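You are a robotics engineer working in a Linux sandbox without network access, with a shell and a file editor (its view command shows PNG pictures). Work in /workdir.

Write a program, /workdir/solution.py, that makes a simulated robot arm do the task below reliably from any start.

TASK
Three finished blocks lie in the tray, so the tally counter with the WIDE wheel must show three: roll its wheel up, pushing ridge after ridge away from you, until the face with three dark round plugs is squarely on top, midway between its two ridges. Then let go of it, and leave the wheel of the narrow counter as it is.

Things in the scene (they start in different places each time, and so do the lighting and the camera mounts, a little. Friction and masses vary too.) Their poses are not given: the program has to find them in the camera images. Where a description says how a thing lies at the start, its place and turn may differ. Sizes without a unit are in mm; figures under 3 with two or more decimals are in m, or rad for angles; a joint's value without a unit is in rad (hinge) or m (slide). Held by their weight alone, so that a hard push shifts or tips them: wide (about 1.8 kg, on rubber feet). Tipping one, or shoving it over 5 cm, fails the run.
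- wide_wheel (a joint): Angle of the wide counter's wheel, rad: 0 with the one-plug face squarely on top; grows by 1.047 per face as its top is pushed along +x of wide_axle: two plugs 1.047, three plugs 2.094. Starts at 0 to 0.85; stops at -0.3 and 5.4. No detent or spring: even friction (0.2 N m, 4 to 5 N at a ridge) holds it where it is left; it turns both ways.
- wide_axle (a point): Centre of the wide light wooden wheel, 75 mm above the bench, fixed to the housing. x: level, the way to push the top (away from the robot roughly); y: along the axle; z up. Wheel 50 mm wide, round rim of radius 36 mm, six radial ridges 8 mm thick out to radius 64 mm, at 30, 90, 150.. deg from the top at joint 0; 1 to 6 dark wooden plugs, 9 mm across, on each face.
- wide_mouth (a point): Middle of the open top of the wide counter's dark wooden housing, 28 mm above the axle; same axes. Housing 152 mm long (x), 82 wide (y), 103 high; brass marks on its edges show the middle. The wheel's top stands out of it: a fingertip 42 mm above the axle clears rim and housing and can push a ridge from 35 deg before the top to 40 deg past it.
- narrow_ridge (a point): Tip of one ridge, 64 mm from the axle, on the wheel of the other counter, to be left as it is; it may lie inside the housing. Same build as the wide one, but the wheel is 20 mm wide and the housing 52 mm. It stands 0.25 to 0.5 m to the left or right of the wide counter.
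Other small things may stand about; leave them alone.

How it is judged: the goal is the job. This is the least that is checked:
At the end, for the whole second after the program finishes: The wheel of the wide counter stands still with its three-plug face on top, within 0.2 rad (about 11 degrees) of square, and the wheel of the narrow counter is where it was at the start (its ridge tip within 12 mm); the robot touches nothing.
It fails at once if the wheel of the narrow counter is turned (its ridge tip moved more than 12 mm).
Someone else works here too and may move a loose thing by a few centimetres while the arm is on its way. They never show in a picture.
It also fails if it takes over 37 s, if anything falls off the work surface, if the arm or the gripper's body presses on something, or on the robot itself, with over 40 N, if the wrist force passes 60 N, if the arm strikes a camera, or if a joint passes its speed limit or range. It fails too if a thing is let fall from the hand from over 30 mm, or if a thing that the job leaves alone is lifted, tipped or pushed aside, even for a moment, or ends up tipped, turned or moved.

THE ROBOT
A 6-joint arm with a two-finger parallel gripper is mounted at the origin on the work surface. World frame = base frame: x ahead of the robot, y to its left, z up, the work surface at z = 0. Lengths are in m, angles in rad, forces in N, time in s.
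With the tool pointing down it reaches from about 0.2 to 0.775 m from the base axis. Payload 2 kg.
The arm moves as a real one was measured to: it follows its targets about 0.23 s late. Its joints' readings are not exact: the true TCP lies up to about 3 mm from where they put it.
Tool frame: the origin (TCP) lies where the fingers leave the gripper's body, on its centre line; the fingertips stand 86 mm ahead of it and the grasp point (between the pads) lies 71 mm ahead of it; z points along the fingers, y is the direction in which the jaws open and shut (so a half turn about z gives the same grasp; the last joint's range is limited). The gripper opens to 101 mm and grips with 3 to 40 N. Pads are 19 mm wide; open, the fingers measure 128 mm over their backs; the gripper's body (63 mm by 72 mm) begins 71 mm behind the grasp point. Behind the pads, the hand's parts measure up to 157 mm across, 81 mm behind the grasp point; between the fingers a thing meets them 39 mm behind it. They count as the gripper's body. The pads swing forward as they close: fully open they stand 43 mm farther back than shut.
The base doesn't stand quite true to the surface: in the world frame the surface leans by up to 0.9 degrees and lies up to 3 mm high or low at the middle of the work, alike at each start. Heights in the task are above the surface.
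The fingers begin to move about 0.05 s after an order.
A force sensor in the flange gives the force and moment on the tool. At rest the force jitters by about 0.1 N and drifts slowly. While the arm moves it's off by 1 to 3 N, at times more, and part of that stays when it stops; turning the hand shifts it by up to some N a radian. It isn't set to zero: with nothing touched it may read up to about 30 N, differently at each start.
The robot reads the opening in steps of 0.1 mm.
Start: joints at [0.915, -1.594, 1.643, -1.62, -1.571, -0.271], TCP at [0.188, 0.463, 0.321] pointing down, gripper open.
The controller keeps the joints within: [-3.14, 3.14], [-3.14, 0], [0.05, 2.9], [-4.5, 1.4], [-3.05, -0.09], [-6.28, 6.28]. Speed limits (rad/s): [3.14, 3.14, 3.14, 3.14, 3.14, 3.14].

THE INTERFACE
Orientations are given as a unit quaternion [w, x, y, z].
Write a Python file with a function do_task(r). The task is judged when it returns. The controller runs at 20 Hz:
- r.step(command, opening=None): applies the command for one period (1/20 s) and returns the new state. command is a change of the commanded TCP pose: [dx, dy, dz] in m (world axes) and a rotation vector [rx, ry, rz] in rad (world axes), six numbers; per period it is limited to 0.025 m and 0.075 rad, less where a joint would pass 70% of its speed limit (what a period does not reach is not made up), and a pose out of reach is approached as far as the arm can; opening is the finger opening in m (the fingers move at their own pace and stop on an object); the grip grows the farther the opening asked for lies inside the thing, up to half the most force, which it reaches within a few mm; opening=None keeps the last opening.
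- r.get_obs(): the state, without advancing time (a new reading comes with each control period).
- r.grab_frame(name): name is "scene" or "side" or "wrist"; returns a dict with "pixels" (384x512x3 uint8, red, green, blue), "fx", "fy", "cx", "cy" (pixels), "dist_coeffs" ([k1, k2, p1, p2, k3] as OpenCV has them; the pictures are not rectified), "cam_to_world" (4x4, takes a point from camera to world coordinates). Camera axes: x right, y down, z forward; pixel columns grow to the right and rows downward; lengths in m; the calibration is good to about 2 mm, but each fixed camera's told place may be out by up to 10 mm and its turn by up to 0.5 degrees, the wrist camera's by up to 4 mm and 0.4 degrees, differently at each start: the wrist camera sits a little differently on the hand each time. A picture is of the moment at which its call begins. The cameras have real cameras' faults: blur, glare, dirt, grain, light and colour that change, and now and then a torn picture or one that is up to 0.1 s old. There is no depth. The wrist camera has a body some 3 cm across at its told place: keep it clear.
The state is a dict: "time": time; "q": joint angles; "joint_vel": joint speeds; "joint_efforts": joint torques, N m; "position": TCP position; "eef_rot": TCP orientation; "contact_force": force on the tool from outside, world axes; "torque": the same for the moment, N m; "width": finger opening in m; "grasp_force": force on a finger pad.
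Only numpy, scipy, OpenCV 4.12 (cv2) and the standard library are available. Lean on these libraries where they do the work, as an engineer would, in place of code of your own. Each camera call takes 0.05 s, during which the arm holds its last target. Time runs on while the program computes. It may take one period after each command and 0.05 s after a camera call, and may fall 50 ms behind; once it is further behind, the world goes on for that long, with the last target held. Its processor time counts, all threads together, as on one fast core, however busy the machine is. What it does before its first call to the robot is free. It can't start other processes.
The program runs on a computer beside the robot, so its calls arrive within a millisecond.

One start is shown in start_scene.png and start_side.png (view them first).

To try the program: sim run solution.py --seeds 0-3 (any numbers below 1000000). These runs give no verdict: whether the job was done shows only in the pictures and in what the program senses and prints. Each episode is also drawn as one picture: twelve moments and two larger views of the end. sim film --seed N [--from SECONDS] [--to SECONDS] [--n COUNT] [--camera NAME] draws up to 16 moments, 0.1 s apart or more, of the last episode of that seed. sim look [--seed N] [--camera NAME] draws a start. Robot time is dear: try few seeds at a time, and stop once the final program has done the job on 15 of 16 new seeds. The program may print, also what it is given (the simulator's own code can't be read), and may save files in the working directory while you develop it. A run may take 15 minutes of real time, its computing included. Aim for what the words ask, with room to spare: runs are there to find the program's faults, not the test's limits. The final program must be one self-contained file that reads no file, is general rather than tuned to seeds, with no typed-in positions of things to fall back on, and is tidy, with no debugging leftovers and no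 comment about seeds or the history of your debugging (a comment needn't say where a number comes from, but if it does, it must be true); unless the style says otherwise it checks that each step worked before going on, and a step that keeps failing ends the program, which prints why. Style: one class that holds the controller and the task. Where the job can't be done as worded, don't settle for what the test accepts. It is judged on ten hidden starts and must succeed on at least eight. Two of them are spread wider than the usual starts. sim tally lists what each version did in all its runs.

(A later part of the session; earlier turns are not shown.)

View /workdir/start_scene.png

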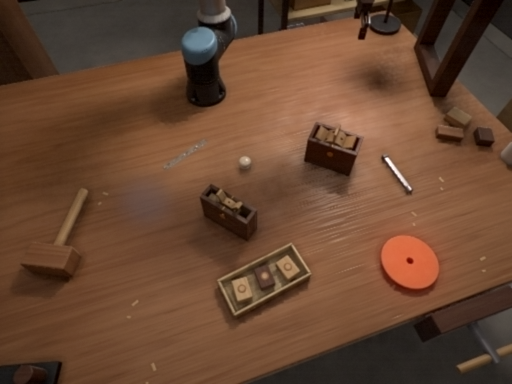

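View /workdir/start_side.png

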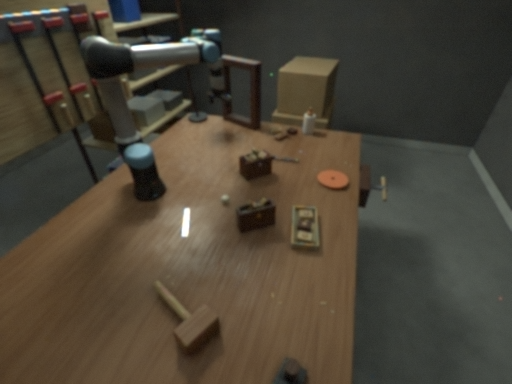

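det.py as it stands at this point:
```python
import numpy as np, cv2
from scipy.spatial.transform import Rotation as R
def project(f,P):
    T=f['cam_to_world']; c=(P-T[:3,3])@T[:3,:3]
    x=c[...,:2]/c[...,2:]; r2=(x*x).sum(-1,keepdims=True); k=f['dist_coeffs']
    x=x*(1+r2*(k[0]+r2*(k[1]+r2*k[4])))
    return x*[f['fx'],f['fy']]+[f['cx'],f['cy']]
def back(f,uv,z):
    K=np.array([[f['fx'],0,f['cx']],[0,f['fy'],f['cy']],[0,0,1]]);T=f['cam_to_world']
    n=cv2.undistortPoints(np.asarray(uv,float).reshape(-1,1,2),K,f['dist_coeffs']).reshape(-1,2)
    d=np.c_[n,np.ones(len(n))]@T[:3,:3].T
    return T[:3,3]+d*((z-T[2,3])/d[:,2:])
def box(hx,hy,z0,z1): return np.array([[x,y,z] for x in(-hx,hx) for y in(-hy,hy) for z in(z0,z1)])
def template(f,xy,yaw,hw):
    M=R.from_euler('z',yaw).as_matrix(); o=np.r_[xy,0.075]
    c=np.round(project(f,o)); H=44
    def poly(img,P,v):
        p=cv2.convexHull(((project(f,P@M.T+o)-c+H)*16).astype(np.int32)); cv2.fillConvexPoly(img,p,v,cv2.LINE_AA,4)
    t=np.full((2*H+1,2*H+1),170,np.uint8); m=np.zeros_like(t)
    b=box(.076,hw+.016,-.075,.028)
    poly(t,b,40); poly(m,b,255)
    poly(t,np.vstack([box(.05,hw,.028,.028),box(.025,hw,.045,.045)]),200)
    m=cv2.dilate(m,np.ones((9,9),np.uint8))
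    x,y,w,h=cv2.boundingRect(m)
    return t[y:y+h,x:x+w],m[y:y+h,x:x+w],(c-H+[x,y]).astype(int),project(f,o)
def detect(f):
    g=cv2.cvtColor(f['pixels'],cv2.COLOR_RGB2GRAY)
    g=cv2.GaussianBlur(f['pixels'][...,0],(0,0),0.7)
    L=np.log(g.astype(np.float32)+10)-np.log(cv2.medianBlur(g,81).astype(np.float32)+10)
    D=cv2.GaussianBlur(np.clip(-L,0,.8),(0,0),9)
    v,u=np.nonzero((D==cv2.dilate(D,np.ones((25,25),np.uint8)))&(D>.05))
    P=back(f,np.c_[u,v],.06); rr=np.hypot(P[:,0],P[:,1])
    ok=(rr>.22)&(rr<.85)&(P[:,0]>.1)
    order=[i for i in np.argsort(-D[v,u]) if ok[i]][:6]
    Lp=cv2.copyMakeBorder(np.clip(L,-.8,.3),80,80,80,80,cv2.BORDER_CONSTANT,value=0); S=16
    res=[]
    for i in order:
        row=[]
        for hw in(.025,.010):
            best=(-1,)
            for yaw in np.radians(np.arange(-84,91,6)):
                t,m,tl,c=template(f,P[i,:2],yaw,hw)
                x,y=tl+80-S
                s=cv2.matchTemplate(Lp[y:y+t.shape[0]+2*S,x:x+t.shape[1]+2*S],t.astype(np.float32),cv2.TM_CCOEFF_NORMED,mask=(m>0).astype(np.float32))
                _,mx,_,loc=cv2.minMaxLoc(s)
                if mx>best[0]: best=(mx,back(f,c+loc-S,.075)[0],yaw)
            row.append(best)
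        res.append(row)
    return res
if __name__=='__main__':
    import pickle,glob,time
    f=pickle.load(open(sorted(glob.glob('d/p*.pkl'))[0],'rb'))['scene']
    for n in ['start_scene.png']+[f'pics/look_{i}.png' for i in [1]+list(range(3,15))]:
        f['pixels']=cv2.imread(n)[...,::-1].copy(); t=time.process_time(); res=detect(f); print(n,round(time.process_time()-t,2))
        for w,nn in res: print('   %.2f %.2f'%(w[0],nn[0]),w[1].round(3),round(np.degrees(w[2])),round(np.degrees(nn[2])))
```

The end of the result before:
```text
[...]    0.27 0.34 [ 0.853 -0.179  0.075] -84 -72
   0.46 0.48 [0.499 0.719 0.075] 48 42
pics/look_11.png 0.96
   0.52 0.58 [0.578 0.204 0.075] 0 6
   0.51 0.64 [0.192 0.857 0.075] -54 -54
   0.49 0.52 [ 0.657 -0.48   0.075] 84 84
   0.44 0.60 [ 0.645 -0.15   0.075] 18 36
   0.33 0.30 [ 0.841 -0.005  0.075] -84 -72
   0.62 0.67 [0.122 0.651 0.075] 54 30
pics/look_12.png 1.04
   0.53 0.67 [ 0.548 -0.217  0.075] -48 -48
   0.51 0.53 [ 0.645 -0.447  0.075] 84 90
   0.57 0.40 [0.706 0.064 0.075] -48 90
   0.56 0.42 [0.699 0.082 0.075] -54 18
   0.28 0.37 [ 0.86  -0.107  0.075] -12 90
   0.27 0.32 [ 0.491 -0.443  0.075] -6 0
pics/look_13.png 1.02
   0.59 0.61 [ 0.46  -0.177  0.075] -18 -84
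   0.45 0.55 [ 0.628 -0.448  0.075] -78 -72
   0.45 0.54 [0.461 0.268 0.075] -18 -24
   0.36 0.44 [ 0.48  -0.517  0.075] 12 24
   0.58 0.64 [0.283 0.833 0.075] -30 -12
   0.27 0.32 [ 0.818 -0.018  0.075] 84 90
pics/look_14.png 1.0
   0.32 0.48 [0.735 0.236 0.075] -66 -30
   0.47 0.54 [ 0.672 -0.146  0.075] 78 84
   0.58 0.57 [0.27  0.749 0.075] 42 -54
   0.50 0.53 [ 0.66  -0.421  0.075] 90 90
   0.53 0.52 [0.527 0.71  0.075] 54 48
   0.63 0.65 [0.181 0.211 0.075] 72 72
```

```bash
cd /workdir; cat > probe2.py <<'E'
import numpy as np, pickle, time
from scipy.spatial.transform import Rotation as R
def do_task(r):
    np.set_printoptions(precision=4,suppress=True)
    f=r.grab_frame('scene'); out=[f]
    a=f['cam_to_world'][1,3]>-0.14
    c=np.array([0.562,0.137,0.075]) if a else np.array([0.585,-0.25,0.075])
    def go(p,yaw,T):
        o=r.get_obs(); q=o['eef_rot']; R0=R.from_quat([*q[1:],q[0]])
        R1=R.from_euler('z',yaw)*R.from_euler('x',np.pi)
        d=np.r_[p+[0,0,.086]-o['position'],(R1*R0.inv()).as_rotvec()]
        n=int(T*20); s=np.linspace(0,1,n+1); s=s*s*(3-2*s)
        for k in np.diff(s): r.step(d*k,0.0)
        for i in range(12):
            o=r.step(np.zeros(6)); 
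            if i%2: print(i,(p+[0,0,.086]-o['position'])*1000,o['contact_force'],o['width'])
        f=r.grab_frame('wrist'); f['obs']=o; out.append(f)
    go(c+[-.06,0,.16],0,2.6)
    go(c+[-.06,0,.09],0,.8)
    go(c+[-.09,0,.09],0,.6)
    go(c+[-.0,0,.09],0,.8)
    pickle.dump(out,open('d/w%d.pkl'%(2 if a else 3),'wb'))
E
sim run probe2.py --seeds 2-3; python3 -c "
import pickle,cv2,numpy as np
rows=[]
for s in (2,3):
    o=pickle.load(open(f'd/w{s}.pkl','rb'))
    rows.append(np.hstack([f['pixels'][...,::-1] for f in o[1:]]))
cv2.imwrite('m.png',np.vstack(rows))"
```

View /workdir/m.png

```text
seed 2: ran (8.75 s)
  peaks (forces smoothed over 0.04 s; joint_speed as a share of its limit): {'wrist_N': 0.52, 'joint_speed': 0.18}
  printed:
    1 [ 3.8232 -4.1063 -0.0177] [-0.9755 -1.2256 -6.2021] -0.0
    3 [ 1.6786 -1.8055  0.0335] [-2.3302 -2.1214 -6.5077] -0.0
    5 [ 0.7133 -0.7626  0.0241] [-1.9302 -2.408  -6.4855] -0.0
    7 [ 0.299  -0.3193  0.015 ] [-1.8083 -2.6508 -6.124 ] -0.0
    9 [ 0.1243 -0.1334  0.0063] [-1.0989 -2.4359 -6.1173] -0.0
    11 [ 0.0517 -0.0555  0.0029] [-1.4308 -2.7908 -5.9453] -0.0
    1 [-0.109   0.0311 -6.9648] [-2.4408 -1.6685 -5.3726] -0.0
    3 [-0.0766  0.0313 -3.1089] [-0.7242 -2.6537 -5.8098] -0.0
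    5 [-0.0387  0.0345 -1.3188] [-0.2538 -2.0321 -5.349 ] -0.0
    7 [-0.0352  0.0345 -0.5523] [-0.893  -1.1998 -5.0679] -0.0
    9 [-0.0345  0.0345 -0.236 ] [-0.878  -1.7714 -4.7475] -0.0
    11 [-0.0349  0.0345 -0.1043] [-1.0313 -2.033  -4.6222] -0.0
    1 [-4.6882 -0.0107 -0.0428] [-1.534  -2.4689 -6.3918] -0.0
    3 [-2.1244 -0.0173 -0.0506] [-1.7303 -2.6527 -5.8724] -0.0
    5 [-0.907  -0.0095  0.0045] [-1.3208 -2.1045 -6.0682] -0.0
    7 [-0.3799 -0.0062  0.0317] [-1.265  -3.0019 -5.5915] -0.0
    9 [-0.1606 -0.0048  0.0463] [-1.396  -2.9225 -5.2528] -0.0
    11 [-0.0699 -0.0042  0.0539] [-1.5866 -2.3332 -5.2952] -0.0
    1 [ 9.1059  0.0465 -0.1215] [-1.8925 -2.5362 -6.285 ] -0.0
    3 [ 4.0911  0.0398 -0.0196] [-1.5066 -2.8393 -5.5289] -0.0
    5 [1.7785 0.0276 0.0184] [-2.4309 -2.6919 -5.9974] -0.0
    7 [0.7701 0.0155 0.0271] [-2.6646 -2.3172 -5.4875] -0.0
    9 [0.3471 0.0065 0.0177] [-2.5926 -2.2418 -5.6219] -0.0
    11 [0.168  0.0055 0.0098] [-2.7599 -1.9331 -5.6028] -0.0
seed 3: ran (8.75 s)
  peaks (forces smoothed over 0.04 s; joint_speed as a share of its limit): {'wrist_N': 0.68, 'joint_speed': 0.38}
  printed:
    1 [ 3.9544 -8.8991 -0.0656] [ 2.5762 -1.5261 -0.1726] -0.0
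    3 [ 1.7659 -3.9187 -0.0377] [ 2.9595 -1.1785  0.6401] -0.0
    5 [ 0.7429 -1.6501  0.0224] [ 1.97   -0.8732 -0.5662] -0.0
    7 [ 0.3143 -0.6934  0.0234] [ 2.3808 -0.9398 -0.1008] -0.0
    9 [ 0.1291 -0.2837  0.0141] [ 2.5954 -1.2816 -0.0895] -0.0
    11 [ 0.0539 -0.1188  0.0027] [ 2.5671 -1.2111 -0.1547] -0.0
    1 [-0.0888  0.1179 -6.9518] [ 2.7423 -1.0001  0.2693] -0.0
    3 [-0.0693  0.1071 -3.0988] [ 2.2184 -1.2249  0.5154] -0.0
    5 [-0.0394  0.0831 -1.2988] [ 1.5228 -1.7885  0.8505] -0.0
    7 [-0.0346  0.0792 -0.546 ] [ 1.3315 -1.6538  0.9479] -0.0
    9 [-0.0335  0.0783 -0.2292] [ 1.7644 -1.9324  1.1554] -0.0
    11 [-0.0377  0.073  -0.1   ] [ 1.4629 -1.0412  1.2631] -0.0
    1 [-4.6791  0.0583 -0.0194] [ 3.1072 -1.5395  0.5347] -0.0
    3 [-2.1214  0.0545 -0.0472] [ 2.9543 -1.3901 -0.3009] -0.0
    5 [-0.9033  0.0235  0.02  ] [ 3.267  -1.1336 -0.2192] -0.0
    7 [-0.3793  0.0073  0.0429] [ 3.3325 -1.1828  0.4263] -0.0
    9 [-0.1574 -0.0003  0.0546] [ 3.3902 -1.2063 -0.0308] -0.0
    11 [-0.0668 -0.0016  0.0577] [ 3.3402 -1.3908  0.0275] -0.0
    1 [ 9.1435  0.2102 -0.0856] [ 2.409  -1.134  -0.2855] -0.0
    3 [ 4.1096  0.0888 -0.0433] [ 2.2072 -1.7146  0.803 ] -0.0
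    5 [1.7816 0.0266 0.0318] [ 1.8622 -1.8815  0.0774] -0.0
    7 [0.7614 0.0145 0.0237] [ 2.2519 -1.4241  0.1736] -0.0
    9 [ 0.346  -0.0018  0.0198] [ 2.0514 -1.4846 -0.2246] -0.0
    11 [ 0.167  -0.0085  0.0075] [ 1.8765 -1.6234 -0.3463] -0.0
seed 2 drawn, picture: /workdir/pics/film_4_2.png
seed 3 drawn, picture: /workdir/pics/film_4_3.png
2 run
```

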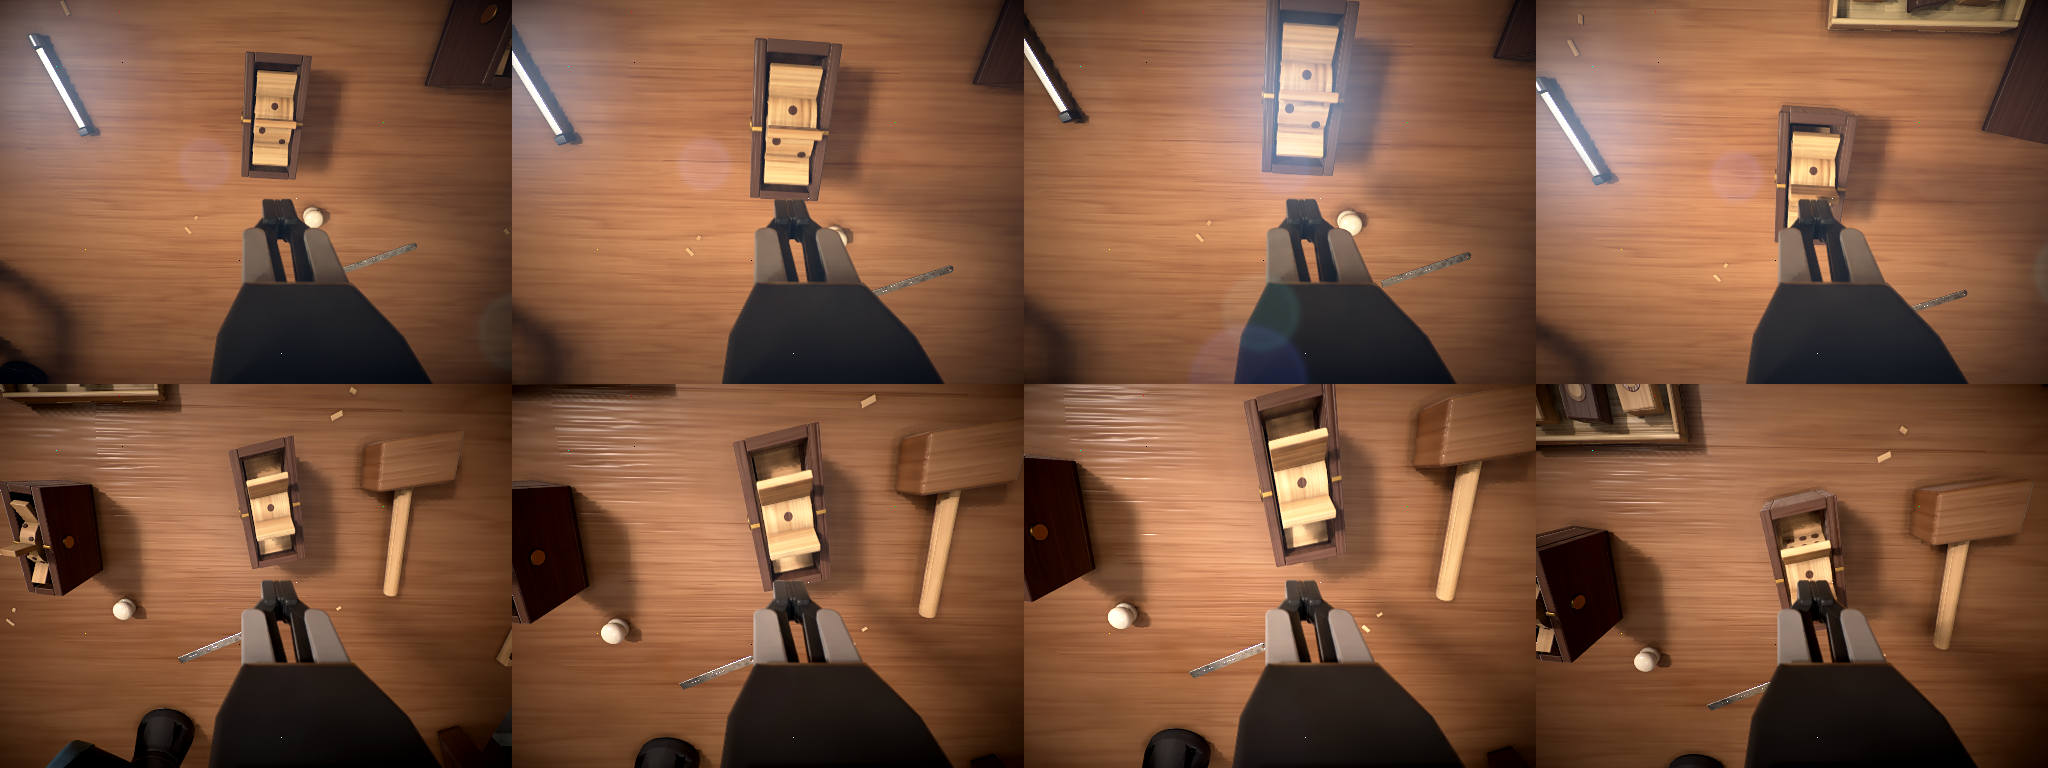

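```bash
cd /workdir; python3 -c "
import pickle,cv2,numpy as np
rows=[]
for s in (2,3):
    o=pickle.load(open(f'd/w{s}.pkl','rb'))
    rows.append(np.hstack([cv2.resize(f['pixels'][10:240,210:340,::-1],None,fx=4,fy=4,interpolation=cv2.INTER_CUBIC) for f in o[2:]]))
cv2.imwrite('m.png',np.vstack(rows))"
```

View /workdir/m.png

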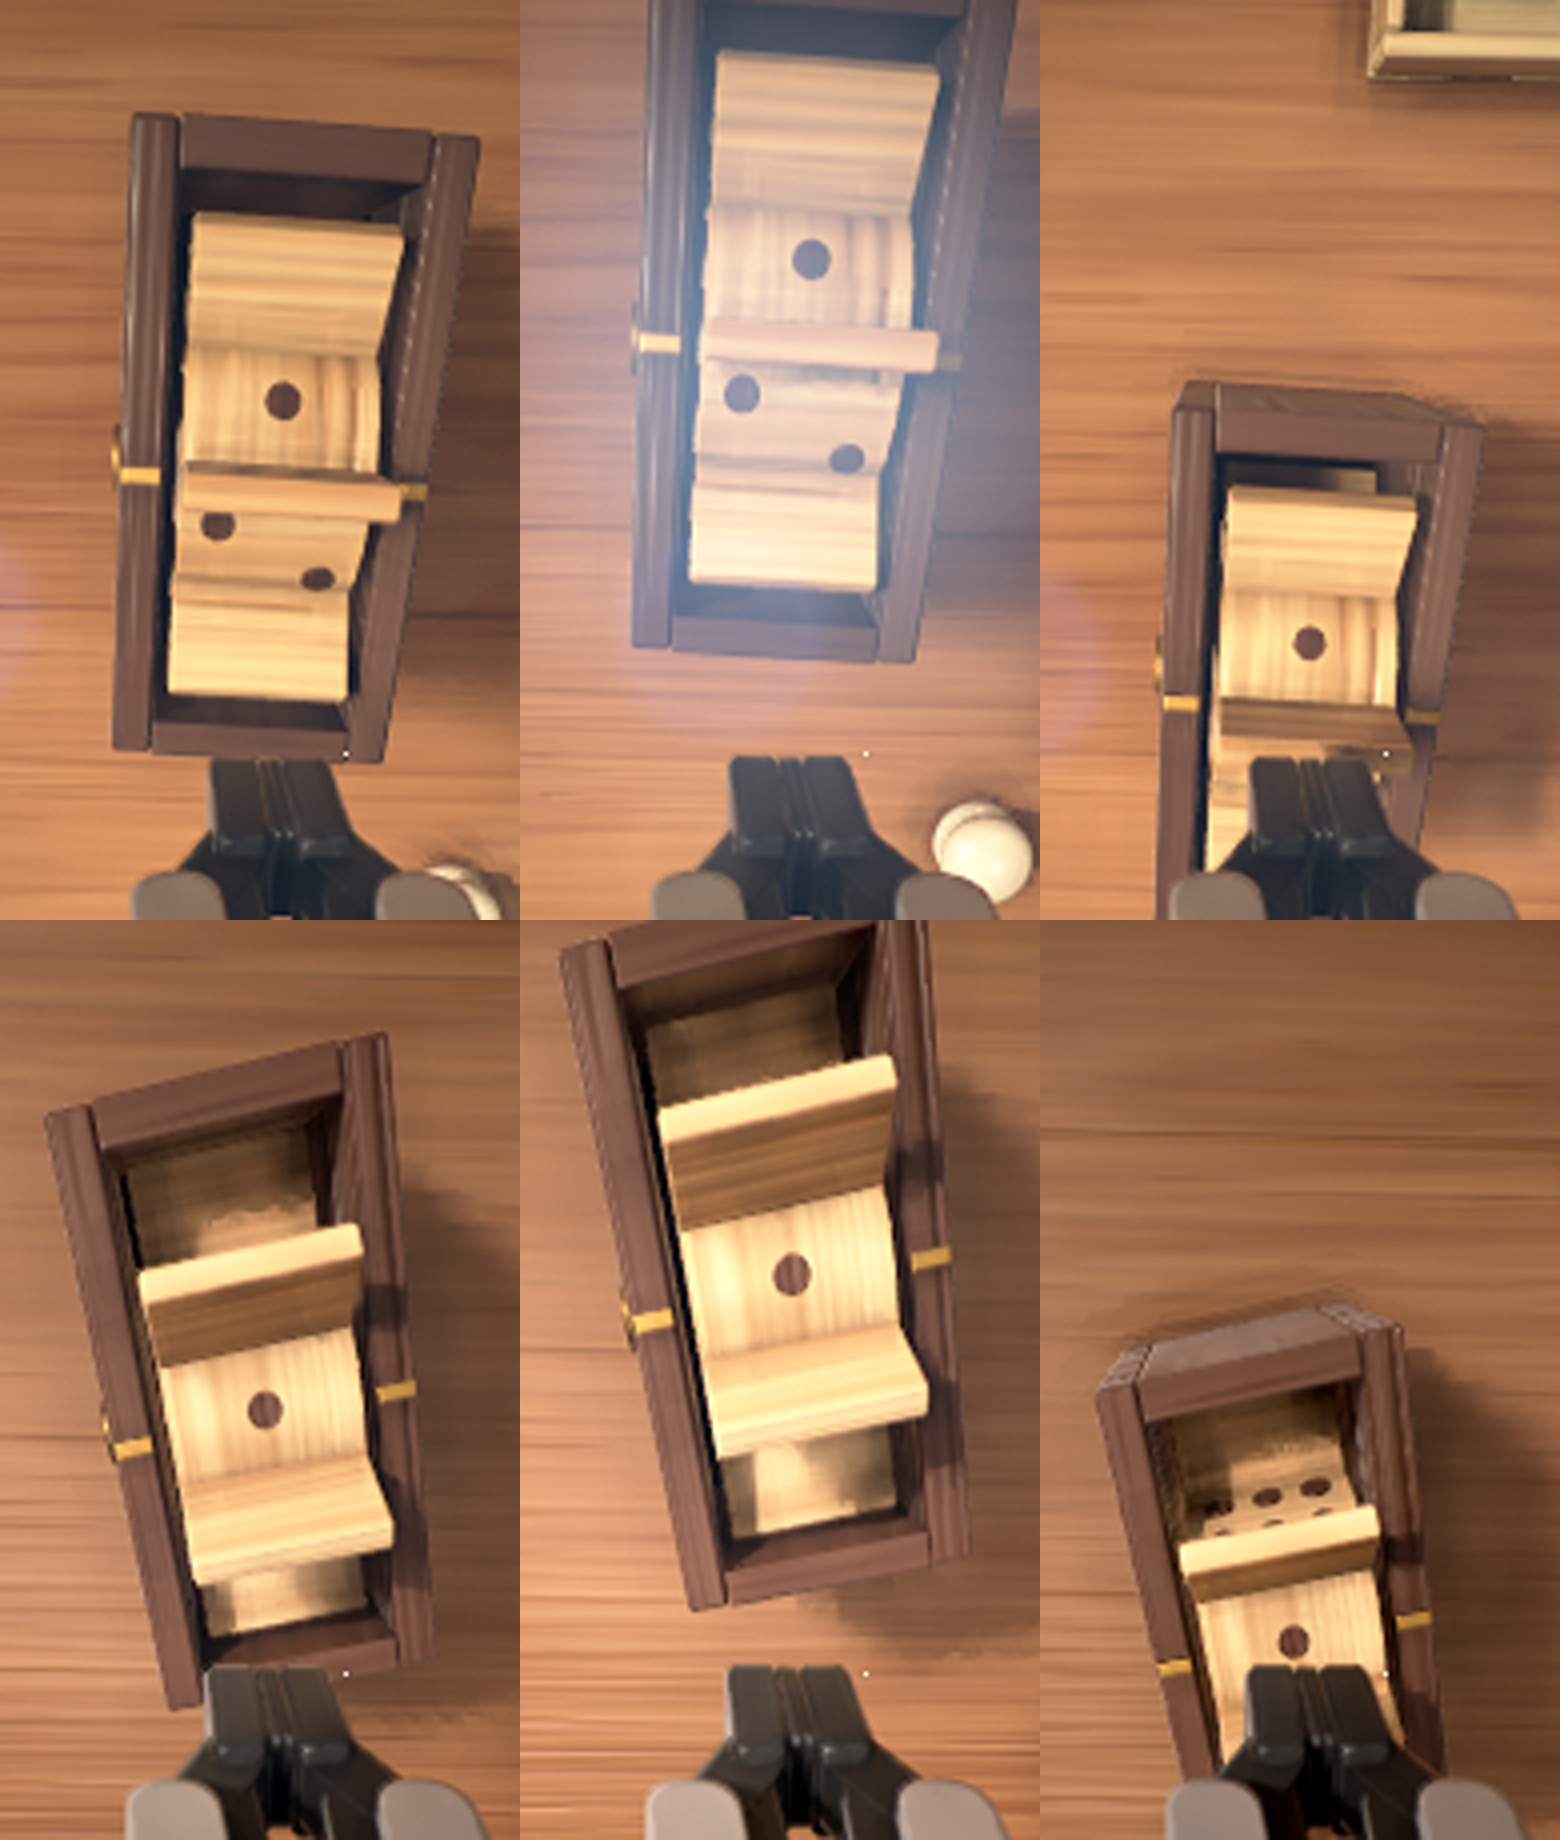

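```bash
cd /workdir; cat > solution.py <<'E'
"""Rolls the wheel of the wide tally counter until its three-plug face is on top.

The scene camera proposes where the wide counter stands. The wrist camera then
fits an edge model of it, which gives its pose and its wheel's angle, and the
shut fingers push one ridge at a time, with a new look after every stroke.

A counter's state is [x, y, z, yaw, wheel angle]; its own frame is that of the
axle (x: the way to push, y: along the axle, z: up). Units are m, rad, N, s.
"""
import cv2
import numpy as np
from scipy.ndimage import map_coordinates
from scipy.optimize import least_squares
from scipy.spatial.transform import Rotation

# The counters.
AXLE_HEIGHT, MOUTH, HALF_LENGTH = 0.075, 0.028, 0.076
SIDE_WALL, END_WALL, WHEEL_GAP, MARK_HALF = 0.012, 0.010, 0.004, 0.002
RIM, RIDGE, RIDGE_HALF, PLUG = 0.036, 0.064, 0.004, 0.0045
WIDE, NARROW = 0.025, 0.010  # half widths of the wheels
FACE = np.pi / 3
GOAL = 2 * FACE
PLUG_PITCH = (0.2, 0.015)  # round the rim (rad), along the axle (m)
PLUGS = ([(0, 0)],
         [(1, 1), (-1, -1)],
         [(1, 1), (0, 0), (-1, -1)],
         [(1, 1), (1, -1), (-1, 1), (-1, -1)],
         [(1, 1), (1, -1), (0, 0), (-1, 1), (-1, -1)],
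         [(a, b) for a in (-1, 1) for b in (-1, 0, 1)])

# The hand and its strokes; places are the fingertip's, in the axle frame.
PERIOD = 0.05
FINGER_LENGTH, FINGER_HALF = 0.086, 0.0095
FAR_VIEW, NEAR_VIEW = (-0.080, 0.0, 0.150), (-0.070, 0.0, 0.088)
PUSH_HEIGHT, CLEAR_HEIGHT, ENTRY_GAP = 0.043, 0.080, 0.011
FIRST_ANGLE, LAST_ANGLE = np.radians(-33), np.radians(36)  # a ridge's travel
TOLERANCE = 0.06
DESCENT_FORCE, PUSH_FORCE = 8.0, 15.0
LAST_STROKE_TIME, LAST_LOOK_TIME = 28.0, 34.5
MIN_FIT = 0.55  # share of the model's edges that a picture must confirm


class TaskFailed(Exception):
    """A step kept failing; the message says which."""


class CounterTask:
    """Arm controller, counter perception and the task that joins them."""

    def __init__(self, robot):
        self.robot = robot
        self.obs = robot.get_obs()
        self.position = np.array(self.obs["position"])  # commanded TCP pose
        self.rotation = Rotation.from_quat(self.obs["eef_rot"], scalar_first=True)
        self.reach_error = 0.0  # how much farther along x the finger acts than planned

    # ---------------------------------------------------------------- geometry

    @staticmethod
    def about_z(angle):
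        c, s = np.cos(angle), np.sin(angle)
        return np.array([[c, -s, 0], [s, c, 0], [0, 0, 1]])

    @staticmethod
    def about_y(angle):
        c, s = np.cos(angle), np.sin(angle)
        return np.array([[c, 0, s], [0, 1, 0], [-s, 0, c]])

    def to_world(self, state, points):
        return np.asarray(points) @ self.about_z(state[3]).T + state[:3]

    @staticmethod
    def project(frame, points):
        """Pixels of world points (frames are undistorted when grabbed)."""
        pose = frame["cam_to_world"]
        p = (points - pose[:3, 3]) @ pose[:3, :3] @ frame["K"].T
        return p[..., :2] / p[..., 2:]

    @staticmethod
    def rays(frame, pixels):
        """World directions of the lines of sight through pixels."""
        pixels = np.atleast_2d(pixels)
        to_world = frame["cam_to_world"][:3, :3] @ np.linalg.inv(frame["K"])
        d = np.c_[pixels, np.ones(len(pixels))] @ to_world.T
        return d / np.linalg.norm(d, axis=1, keepdims=True)

    def back_project(self, frame, pixels, height):
        eye, d = frame["cam_to_world"][:3, 3], self.rays(frame, pixels)
        return eye + d * (height - eye[2]) / d[:, 2:]

    # ----------------------------------------------------------- counter model

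    @staticmethod
    def plug_places():
        """Angle and axial place of every plug at wheel angle 0."""
        return np.array([(-k * FACE + a * PLUG_PITCH[0], b * PLUG_PITCH[1])
                         for k, face in enumerate(PLUGS) for a, b in face])

    def outline(self, half_width, spacing):
        """Samples of the model's edges at wheel angle 0: points, tangents, on-wheel flags."""
        parts = []

        def line(a, b, on_wheel, turn=np.eye(3)):
            a, b = turn @ a, turn @ b
            length = np.linalg.norm(b - a)
            n = max(1, round(length / spacing))
            points = a + (b - a) * ((np.arange(n) + 0.5) / n)[:, None]
            parts.append(np.c_[points, np.tile((b - a) / length, (n, 1)), np.full(n, on_wheel)])

        def curve(points, on_wheel):
            steps = np.diff(points, axis=0)
            steps /= np.linalg.norm(steps, axis=1, keepdims=True)
            parts.append(np.c_[(points[1:] + points[:-1]) / 2, steps, np.full(len(steps), on_wheel)])

        def on_rim(angle, y):
            return np.c_[RIM * np.sin(angle), y + 0 * angle, RIM * np.cos(angle)]

        inner_x, inner_y = HALF_LENGTH - END_WALL, half_width + WHEEL_GAP
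        outer_x, outer_y = HALF_LENGTH, inner_y + SIDE_WALL
        for s in (-1, 1):
            for x, y, z in ((outer_x, outer_y, MOUTH), (outer_x, outer_y, -AXLE_HEIGHT),
                            (inner_x, inner_y, MOUTH)):
                line((-x, s * y, z), (x, s * y, z), False)
                line((s * x, -y, z), (s * x, y, z), False)
            curve(on_rim(np.arange(0, 2 * np.pi, spacing / RIM), s * half_width), True)
            for t in (-1, 1):
                line((s * outer_x, t * outer_y, -AXLE_HEIGHT), (s * outer_x, t * outer_y, MOUTH), False)
                line((s * MARK_HALF, t * inner_y, MOUTH), (s * MARK_HALF, t * outer_y, MOUTH), False)
            for k in range(6):
                turn = self.about_y((k + 0.5) * FACE)
                x, y = s * RIDGE_HALF, half_width
                line((x, -y, RIDGE), (x, y, RIDGE), True, turn)
                line((x, -y, RIM), (x, -y, RIDGE), True, turn)
                line((x, y, RIM), (x, y, RIDGE), True, turn)
        if spacing < PLUG:
            around = np.linspace(0, 2 * np.pi, 13)
            for angle, y in self.plug_places():
                curve(on_rim(angle + PLUG / RIM * np.cos(around), y + PLUG * np.sin(around)), True)
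        samples = np.vstack(parts)
        return dict(half_width=half_width, plugs=spacing < PLUG, points=samples[:, :3],
                    tangents=samples[:, 3:6], on_wheel=samples[:, 6:] > 0)

    def cast(self, model, angle, eye, d):
        """Casts rays in the axle frame; gives the distance and the rough brightness each meets."""
        def span(origin, dirs, low, high):
            a, b = (np.array(low) - origin) / dirs, (np.array(high) - origin) / dirs
            near, far = np.minimum(a, b).T, np.maximum(a, b).T
            return np.maximum.reduce(near), np.minimum.reduce(far)

        def entry(near, far):
            return np.where(near < far, near, np.inf)

        w = model["half_width"]
        x, y = HALF_LENGTH - END_WALL, w + WHEEL_GAP
        housing = entry(*span(eye, d, (-HALF_LENGTH, -y - SIDE_WALL, -AXLE_HEIGHT),
                              (HALF_LENGTH, y + SIDE_WALL, MOUTH)))
        near, far = span(eye, d, (-x, -y, -AXLE_HEIGHT), (x, y, MOUTH))
        housing = np.where((near < far) & (near < housing + 1e-6), far, housing)

        a = d[:, 0] ** 2 + d[:, 2] ** 2
        b = (eye[0] * d[:, 0] + eye[2] * d[:, 2]) / a
        root = np.sqrt(np.maximum(b * b - (eye[0] ** 2 + eye[2] ** 2 - RIM ** 2) / a, 0))
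        near, far = span(eye[1:2], d[:, 1:2], [-w], [w])
        wheel = entry(np.maximum(near, -b - root), np.minimum(far, -b + root))
        for k in range(3):
            turn = self.about_y(angle + (k + 0.5) * FACE)
            half = np.array([RIDGE_HALF, w, RIDGE])
            wheel = np.minimum(wheel, entry(*span(eye @ turn, d @ turn, -half, half)))

        distance = np.minimum(housing, wheel)
        p = eye + d * np.minimum(distance, 9.0)[:, None]
        shade = np.full(len(d), 0.6)
        on_top = (housing < wheel) & (p[:, 2] > MOUTH - 1e-5)
        shade[housing < wheel] = 0.1
        shade[on_top] = np.where(np.abs(p[on_top, 0]) < MARK_HALF, 0.9, 0.2)
        on_wheel = wheel < housing
        shade[on_wheel] = np.interp(p[on_wheel, 2], (0, MOUTH), (0.55, 1.0))
        if model["plugs"]:
            on_rim = np.flatnonzero(on_wheel & (np.hypot(p[:, 0], p[:, 2]) < RIM + 1e-5))
            turns, ys = self.plug_places().T
            centres = np.c_[RIM * np.sin(turns + angle), ys, RIM * np.cos(turns + angle)]
            apart = np.linalg.norm(p[on_rim, None] - centres, axis=2).min(axis=1)
            shade[on_rim[apart < PLUG]] = 0.2
        return distance, shade

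    def place(self, state, points, on_wheel):
        """World places of model points."""
        return self.to_world(state, np.where(on_wheel, points @ self.about_y(state[4]).T, points))

    def edges(self, frame, model, state):
        """The edge samples that should show: indices, pixels and normals toward the brighter side."""
        world = self.place(state, model["points"], model["on_wheel"])
        ahead = self.place(state, model["points"] + 1e-4 * model["tangents"], model["on_wheel"])
        index = np.flatnonzero(~model["on_wheel"][:, 0] | (world[:, 2] > state[2] - 0.01))
        pixels = self.project(frame, world[index])
        normals = (self.project(frame, ahead[index]) - pixels)[:, ::-1] * (1, -1)
        normals /= np.linalg.norm(normals, axis=1, keepdims=True) + 1e-12

        turn = self.about_z(state[3])
        eye = frame["cam_to_world"][:3, 3]
        sight = self.rays(frame, np.vstack([pixels + 0.25 * normals, pixels - 0.25 * normals]))
        distance, shade = self.cast(model, state[4], (eye - state[:3]) @ turn, sight @ turn)
        distance, shade = distance.reshape(2, -1), shade.reshape(2, -1)
        off = np.abs(distance - np.linalg.norm(world[index] - eye, axis=1)).min(axis=0)
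        step = shade[0] - shade[1]
        height, width = frame["gray"].shape
        inside = np.all((pixels > 2) & (pixels < (width - 3, height - 3)), axis=1)
        keep = (off < 0.004) & (np.abs(step) > 0.25) & inside
        return index[keep], pixels[keep], normals[keep] * np.sign(step[keep, None])

    # -------------------------------------------------------------- perception

    def grab(self, camera):
        return self.prepare(self.robot.grab_frame(camera))

    @staticmethod
    def prepare(frame):
        """Adds the undistorted brightness and its gradient, scaled to about unit length at edges."""
        frame = dict(frame)
        frame["K"] = np.array([[frame["fx"], 0, frame["cx"]], [0, frame["fy"], frame["cy"]], [0, 0, 1]])
        gray = frame["pixels"].astype(np.float32) @ np.float32([0.6, 0.4, 0])
        if np.any(frame["dist_coeffs"]):
            gray = cv2.undistort(gray, frame["K"], np.asarray(frame["dist_coeffs"]))
        smooth = cv2.GaussianBlur(np.log(gray + 25), (0, 0), 0.8)
        gradient = np.dstack([cv2.Sobel(smooth, -1, 1, 0), cv2.Sobel(smooth, -1, 0, 1)]) / 8
        size = np.linalg.norm(gradient, axis=2, keepdims=True)
        frame.update(gray=gray, gradient=gradient, unit=gradient / np.hypot(size, np.float32(0.035)))
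        return frame

    @staticmethod
    def across(field, pixels, normals, offsets):
        """A gradient field's part along each normal, at offsets from each pixel."""
        at = pixels[:, None] + normals[:, None] * np.asarray(offsets)[:, None]
        at = (at[..., 1], at[..., 0])
        return sum(map_coordinates(field[..., k], at, order=1) * normals[:, k:k + 1] for k in (0, 1))

    def slide(self, frame, model, states, reach):
        """Slides each state's edges up to `reach` pixels over the picture; gives the best match."""
        field = cv2.copyMakeBorder(frame["unit"], reach, reach, reach, reach, cv2.BORDER_CONSTANT)
        best_score, best = -1.0, np.array(states[0])
        for state in states:
            _, pixels, normals = self.edges(frame, model, state)
            if len(pixels) < 20:
                continue
            cells = np.round(pixels).astype(int)
            low, size = cells.min(axis=0), np.ptp(cells, axis=0) + 1
            kernel = np.zeros((size[1], size[0], 2), np.float32)
            np.add.at(kernel, tuple((cells - low).T[::-1]), normals / len(cells))
            window = field[low[1]:low[1] + size[1] + 2 * reach, low[0]:low[0] + size[0] + 2 * reach]
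            _, score, _, peak = cv2.minMaxLoc(cv2.matchTemplate(window, kernel, cv2.TM_CCORR))
            if score > best_score:
                centre = self.project(frame, state[:3]) + peak - reach
                best_score = score
                best = np.r_[self.back_project(frame, centre, state[2])[0], state[3:]]
        return best_score, best

    def best_angle(self, frame, model, state, angles):
        """The state with that wheel angle whose edges the picture supports most."""
        def support(angle):
            index, pixels, normals = self.edges(frame, model, np.r_[state[:4], angle])
            found = self.across(frame["unit"], pixels, normals, (-1, 0, 1)).max(axis=1)
            return np.sum(found[model["on_wheel"][index, 0]] - 0.5)
        return np.r_[state[:4], max(angles, key=support)]

    def refine(self, frame, model, state, reaches, height_weight):
        """Fits the state to the nearest picture edges; gives the share that agree, and the state."""
        for reach in reaches:
            index, pixels, normals = self.edges(frame, model, state)
            offsets = np.arange(-reach, reach + 0.01, 0.2)
            strength = self.across(frame["gradient"], pixels, normals, offsets)
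            peak = strength.argmax(axis=1)
            targets = pixels + normals * offsets[peak, None]
            good = (peak > 0) & (peak < len(offsets) - 1)
            good &= self.across(frame["unit"], targets, normals, [0])[:, 0] > 0.35
            if good.sum() < 20:
                return 0.0, state
            points, on_wheel = model["points"][index[good]], model["on_wheel"][index[good]]

            def misfit(s):
                error = self.project(frame, self.place(s, points, on_wheel)) - targets[good]
                return np.r_[np.sum(error * normals[good], axis=1), height_weight * (s[2] - AXLE_HEIGHT)]

            fit = least_squares(misfit, state, loss="soft_l1", f_scale=0.5, max_nfev=8,
                                x_scale=(0.001, 0.001, 0.002, 0.02, 0.03), ftol=1e-3)
            state = fit.x
        return np.sum(np.abs(fit.fun[:-1]) < 1.0) / len(index), state

    def find_candidates(self, frame):
        """Dark things in the scene picture that look like a counter, the likeliest wide one first."""
        gray = frame["gray"].astype(np.uint8)
        darkness = np.log(cv2.medianBlur(gray, 81) + 10.0) - np.log(gray + 10.0)
        darkness = cv2.GaussianBlur(np.clip(darkness, 0, 0.8).astype(np.float32), (0, 0), 9)
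        rows, cols = np.nonzero((darkness == cv2.dilate(darkness, np.ones((31, 31)))) & (darkness > 0.04))
        order = np.argsort(-darkness[rows, cols])
        spots = self.back_project(frame, np.c_[cols, rows][order], AXLE_HEIGHT)
        radius = np.hypot(spots[:, 0], spots[:, 1])
        spots = spots[(radius > 0.25) & (radius < 0.85) & (spots[:, 0] > 0.2)][:6]

        models = [self.outline(half_width, 0.005) for half_width in (WIDE, NARROW)]
        found = []
        for spot in spots:
            fits = []
            for model in models:
                states = [np.r_[spot, yaw, 0.4] for yaw in np.radians(np.arange(-88, 90, 8))]
                _, state = self.slide(frame, model, states, 24)
                states = [np.r_[state[:3], state[3] + turn, angle]
                          for turn in np.radians((-6, -3, 0, 3, 6)) for angle in (0, FACE / 3, FACE / 1.5)]
                fits.append(self.slide(frame, model, states, 4))
            (wide_score, state), (narrow_score, _) = fits
            found.append((2 * wide_score - narrow_score, state, wide_score, narrow_score))
        found.sort(key=lambda item: -item[0])
        return found

    def fit_counter(self, frame, guess):
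        """Finds the wide counter near a guess in a wrist picture; gives the fit's share and the state."""
        rough, fine = self.outline(WIDE, 0.005), self.outline(WIDE, 0.0025)
        phases = (0, FACE / 3, FACE / 1.5)
        state = guess
        for turns, reach in ((np.arange(-20, 21, 5), 60), ((-3, -1.5, 0, 1.5, 3), 8)):
            states = [np.r_[state[:3], state[3] + turn, angle] for turn in np.radians(turns) for angle in phases]
            _, state = self.slide(frame, rough, states, reach)
        _, state = self.refine(frame, rough, state, (4, 3), 20)
        state = self.best_angle(frame, rough, state, np.arange(0, FACE, 0.05))
        _, state = self.refine(frame, rough, state, (3,), 20)
        angles = [(state[4] + k * FACE + turn + 0.5) % (2 * np.pi) - 0.5
                  for k in range(6) for turn in (-0.05, 0, 0.05)]
        state = self.best_angle(frame, fine, state, angles)
        return self.refine(frame, fine, state, (3, 2, 2), 20)
E
cat > off.py <<'E'
import numpy as np, cv2, pickle, glob, time, sys
from solution import *
cv2.setNumThreads(1)
np.set_printoptions(precision=4,suppress=True,linewidth=150)
t=CounterTask.__new__(CounterTask)
def draw(f,s,hw=WIDE,sp=.0025,k=4,half=(75,100)):
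    _,px,n=t.edges(f,t.outline(hw,sp),s)
    im=cv2.undistort(f['pixels'],f['K'],np.asarray(f['dist_coeffs']))[...,::-1]
    c=np.round(t.project(f,s[:3]+[0,0,.028])).astype(int)-half
    im=cv2.copyMakeBorder(im,300,300,300,300,0)[c[1]+300:c[1]+300+2*half[1],c[0]+300:c[0]+300+2*half[0]]
    im=cv2.resize(im,None,fx=k,fy=k,interpolation=cv2.INTER_CUBIC)
    for p in px: cv2.circle(im,tuple(np.round((p-c+.5)*k-.5).astype(int).tolist()),1,(0,255,0),-1)
    return im
if __name__=='__main__':
    rows=[]
    for s,c in((2,[0.562,0.137]),(3,[0.585,-0.25])):
        o=pickle.load(open(f'd/w{s}.pkl','rb')); row=[]
        for f in o[1:4]:
            t0=time.process_time(); f=t.prepare(f); q,st=t.fit_counter(f,np.r_[c,.075,0,0]); print(round(q,2),st,time.process_time()-t0); row.append(draw(f,st))
        rows.append(np.hstack(row))
    cv2.imwrite('m.png',np.vstack(rows))
    f=pickle.load(open(sorted(glob.glob('d/p*.pkl'))[0],'rb'))['scene']
    for n in ['start_scene.png']+[f'pics/look_{i}.png' for i in [1]+list(range(3,15))]:
        f['pixels']=cv2.imread(n)[...,::-1].copy(); t0=time.process_time(); res=t.find_candidates(t.prepare(f)); print(n,round(time.process_time()-t0,2))
        for a,st,w,nn in res[:4]: print('   %.2f %.2f %.2f'%(a,w,nn),st)
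E
OPENBLAS_NUM_THREADS=1 python3 off.py
```

View /workdir/m.png

```text
0.83 [ 0.5555  0.1297  0.077  -0.0513  0.5404] 0.31429749900000004
0.8 [ 0.5559  0.1301  0.0772 -0.0539  0.5481] 0.32979503500000007
0.8 [ 0.5557  0.1297  0.0762 -0.0545  0.5642] 0.34809454500000014
0.8 [ 0.5743 -0.254   0.0766  0.1959  0.0947] 0.3296565170000001
0.78 [ 0.5748 -0.2544  0.0767  0.1973  0.0942] 0.3485169220000004
0.63 [ 0.5843 -0.2527  0.0765  0.1988 -0.0986] 0.3492972139999999
start_scene.png 1.0
   0.84 0.71 0.59 [0.4343 0.2693 0.075  0.8901 0.3491]
   0.74 0.63 0.52 [ 0.7757 -0.0323  0.075  -1.3439  0.6981]
   0.60 0.55 0.51 [ 0.7859 -0.084   0.075  -1.3963  0.    ]
   0.28 0.48 0.67 [ 0.5619 -0.0744  0.075   0.6632  0.6981]
pics/look_1.png 1.02
   0.96 0.78 0.60 [ 0.5269 -0.3208  0.075   0.3316  0.6981]
   0.94 0.76 0.58 [ 0.5269 -0.3208  0.075   0.3316  0.6981]
   0.41 0.46 0.51 [ 0.5726  0.0794  0.075  -0.0873  0.6981]
   0.39 0.35 0.32 [0.4762 0.736  0.075  1.2043 0.3491]
pics/look_3.png 1.06
   0.78 0.64 0.51 [ 0.5622  0.1382  0.075  -0.0873  0.3491]
   0.54 0.52 0.50 [ 0.1935  0.8468  0.075  -0.7854  0.6981]
   0.35 0.29 0.24 [0.6684 0.3829 0.075  0.3316 0.6981]
   0.35 0.35 0.36 [ 0.7225 -0.1846  0.075   1.5359  0.6981]
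pics/look_4.png 1.01
   0.83 0.65 0.47 [ 0.5859 -0.2508  0.075   0.192   0.6981]
   0.79 0.62 0.44 [ 0.1825  0.8292  0.075  -0.7854  0.3491]
   0.36 0.50 0.64 [ 0.5221  0.0702  0.075  -0.0873  0.6981]
   0.28 0.34 0.41 [ 0.662  -0.4517  0.075  -1.309   0.3491]
pics/look_5.png 1.0
   0.45 0.47 0.49 [ 0.6025  0.0805  0.075  -0.2443  0.3491]
   0.38 0.39 0.39 [ 0.8836 -0.0012  0.075  -1.4835  0.    ]
   0.34 0.31 0.28 [0.5224 0.7142 0.075  0.8378 0.3491]
   0.25 0.25 0.25 [ 0.5829 -0.4432  0.075  -0.2443  0.6981]
pics/look_6.png 0.97
   0.46 0.47 0.48 [ 0.2442  0.8417  0.075  -0.8901  0.6981]
   0.46 0.47 0.48 [ 0.4736 -0.1994  0.075  -1.5882  0.3491]
   0.46 0.37 0.28 [0.4989 0.738  0.075  0.8901 0.3491]
   0.35 0.49 0.63 [ 0.4824  0.2427  0.075  -0.5585  0.3491]
pics/look_7.png 1.09
   0.83 0.71 0.59 [ 0.6833  0.1146  0.075  -0.2793  0.    ]
   0.57 0.45 0.33 [ 0.8615 -0.0867  0.075   1.4835  0.3491]
   0.26 0.27 0.27 [ 0.663  -0.4833  0.075  -1.5359  0.3491]
   0.22 0.33 0.45 [0.7136 0.0681 0.075  1.309  0.3491]
pics/look_8.png 1.09
   0.68 0.56 0.43 [ 0.4819 -0.2062  0.075   0.0524  0.3491]
   0.55 0.40 0.25 [ 0.6894 -0.4163  0.075  -1.3439  0.3491]
   0.51 0.44 0.37 [ 0.7944 -0.0624  0.075   1.5882  0.6981]
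   0.50 0.45 0.40 [ 0.7934 -0.0402  0.075   1.5359  0.3491]
pics/look_9.png 0.86
   1.01 0.81 0.62 [0.3927 0.3002 0.075  0.6458 0.3491]
   0.41 0.41 0.42 [ 0.6665 -0.5055  0.075  -1.5882  0.3491]
   0.35 0.34 0.34 [ 0.6328 -0.4925  0.075  -0.0349  0.6981]
   0.35 0.27 0.20 [0.2615 0.6684 0.075  1.2566 0.    ]
pics/look_10.png 0.99
   0.85 0.76 0.68 [ 0.5155 -0.1927  0.075   0.2793  0.3491]
   0.46 0.46 0.46 [ 0.8436 -0.1885  0.075  -1.2043  0.3491]
   0.38 0.36 0.34 [ 0.6469 -0.4697  0.075   1.3439  0.3491]
   0.32 0.32 0.32 [0.438  0.6967 0.075  0.1745 0.6981]
pics/look_11.png 1.14
   0.90 0.69 0.49 [0.5473 0.2095 0.075  0.0349 0.6981]
   0.74 0.56 0.38 [ 0.8284 -0.0104  0.075  -1.2043  0.    ]
   0.34 0.47 0.60 [ 0.6438 -0.1384  0.075   0.6109  0.6981]
   0.27 0.32 0.37 [ 0.6563 -0.472   0.075   1.3439  0.3491]
pics/look_12.png 1.05
   0.68 0.64 0.60 [ 0.6974  0.0714  0.075  -0.9425  0.3491]
   0.65 0.64 0.62 [ 0.6974  0.0714  0.075  -0.9425  0.3491]
   0.44 0.38 0.32 [ 0.6066 -0.4461  0.075   0.      0.6981]
   0.35 0.34 0.33 [ 0.6437 -0.472   0.075  -1.5359  0.3491]
pics/look_13.png 1.01
   0.96 0.78 0.61 [ 0.4408 -0.1801  0.075  -0.3316  0.6981]
   0.36 0.37 0.39 [ 0.2547  0.8589  0.075  -0.4538  0.3491]
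   0.31 0.33 0.34 [ 0.6283 -0.4627  0.075   1.6406  0.3491]
   0.28 0.33 0.38 [0.8278 0.0044 0.075  0.0349 0.3491]
pics/look_14.png 1.0
   0.60 0.52 0.44 [ 0.6703 -0.1442  0.075   1.3439  0.3491]
   0.36 0.31 0.26 [0.5222 0.7285 0.075  1.1694 0.3491]
   0.33 0.48 0.63 [ 0.7013  0.2205  0.075  -0.4189  0.6981]
   0.32 0.40 0.48 [ 0.2751  0.8129  0.075  -0.8378  0.3491]
```

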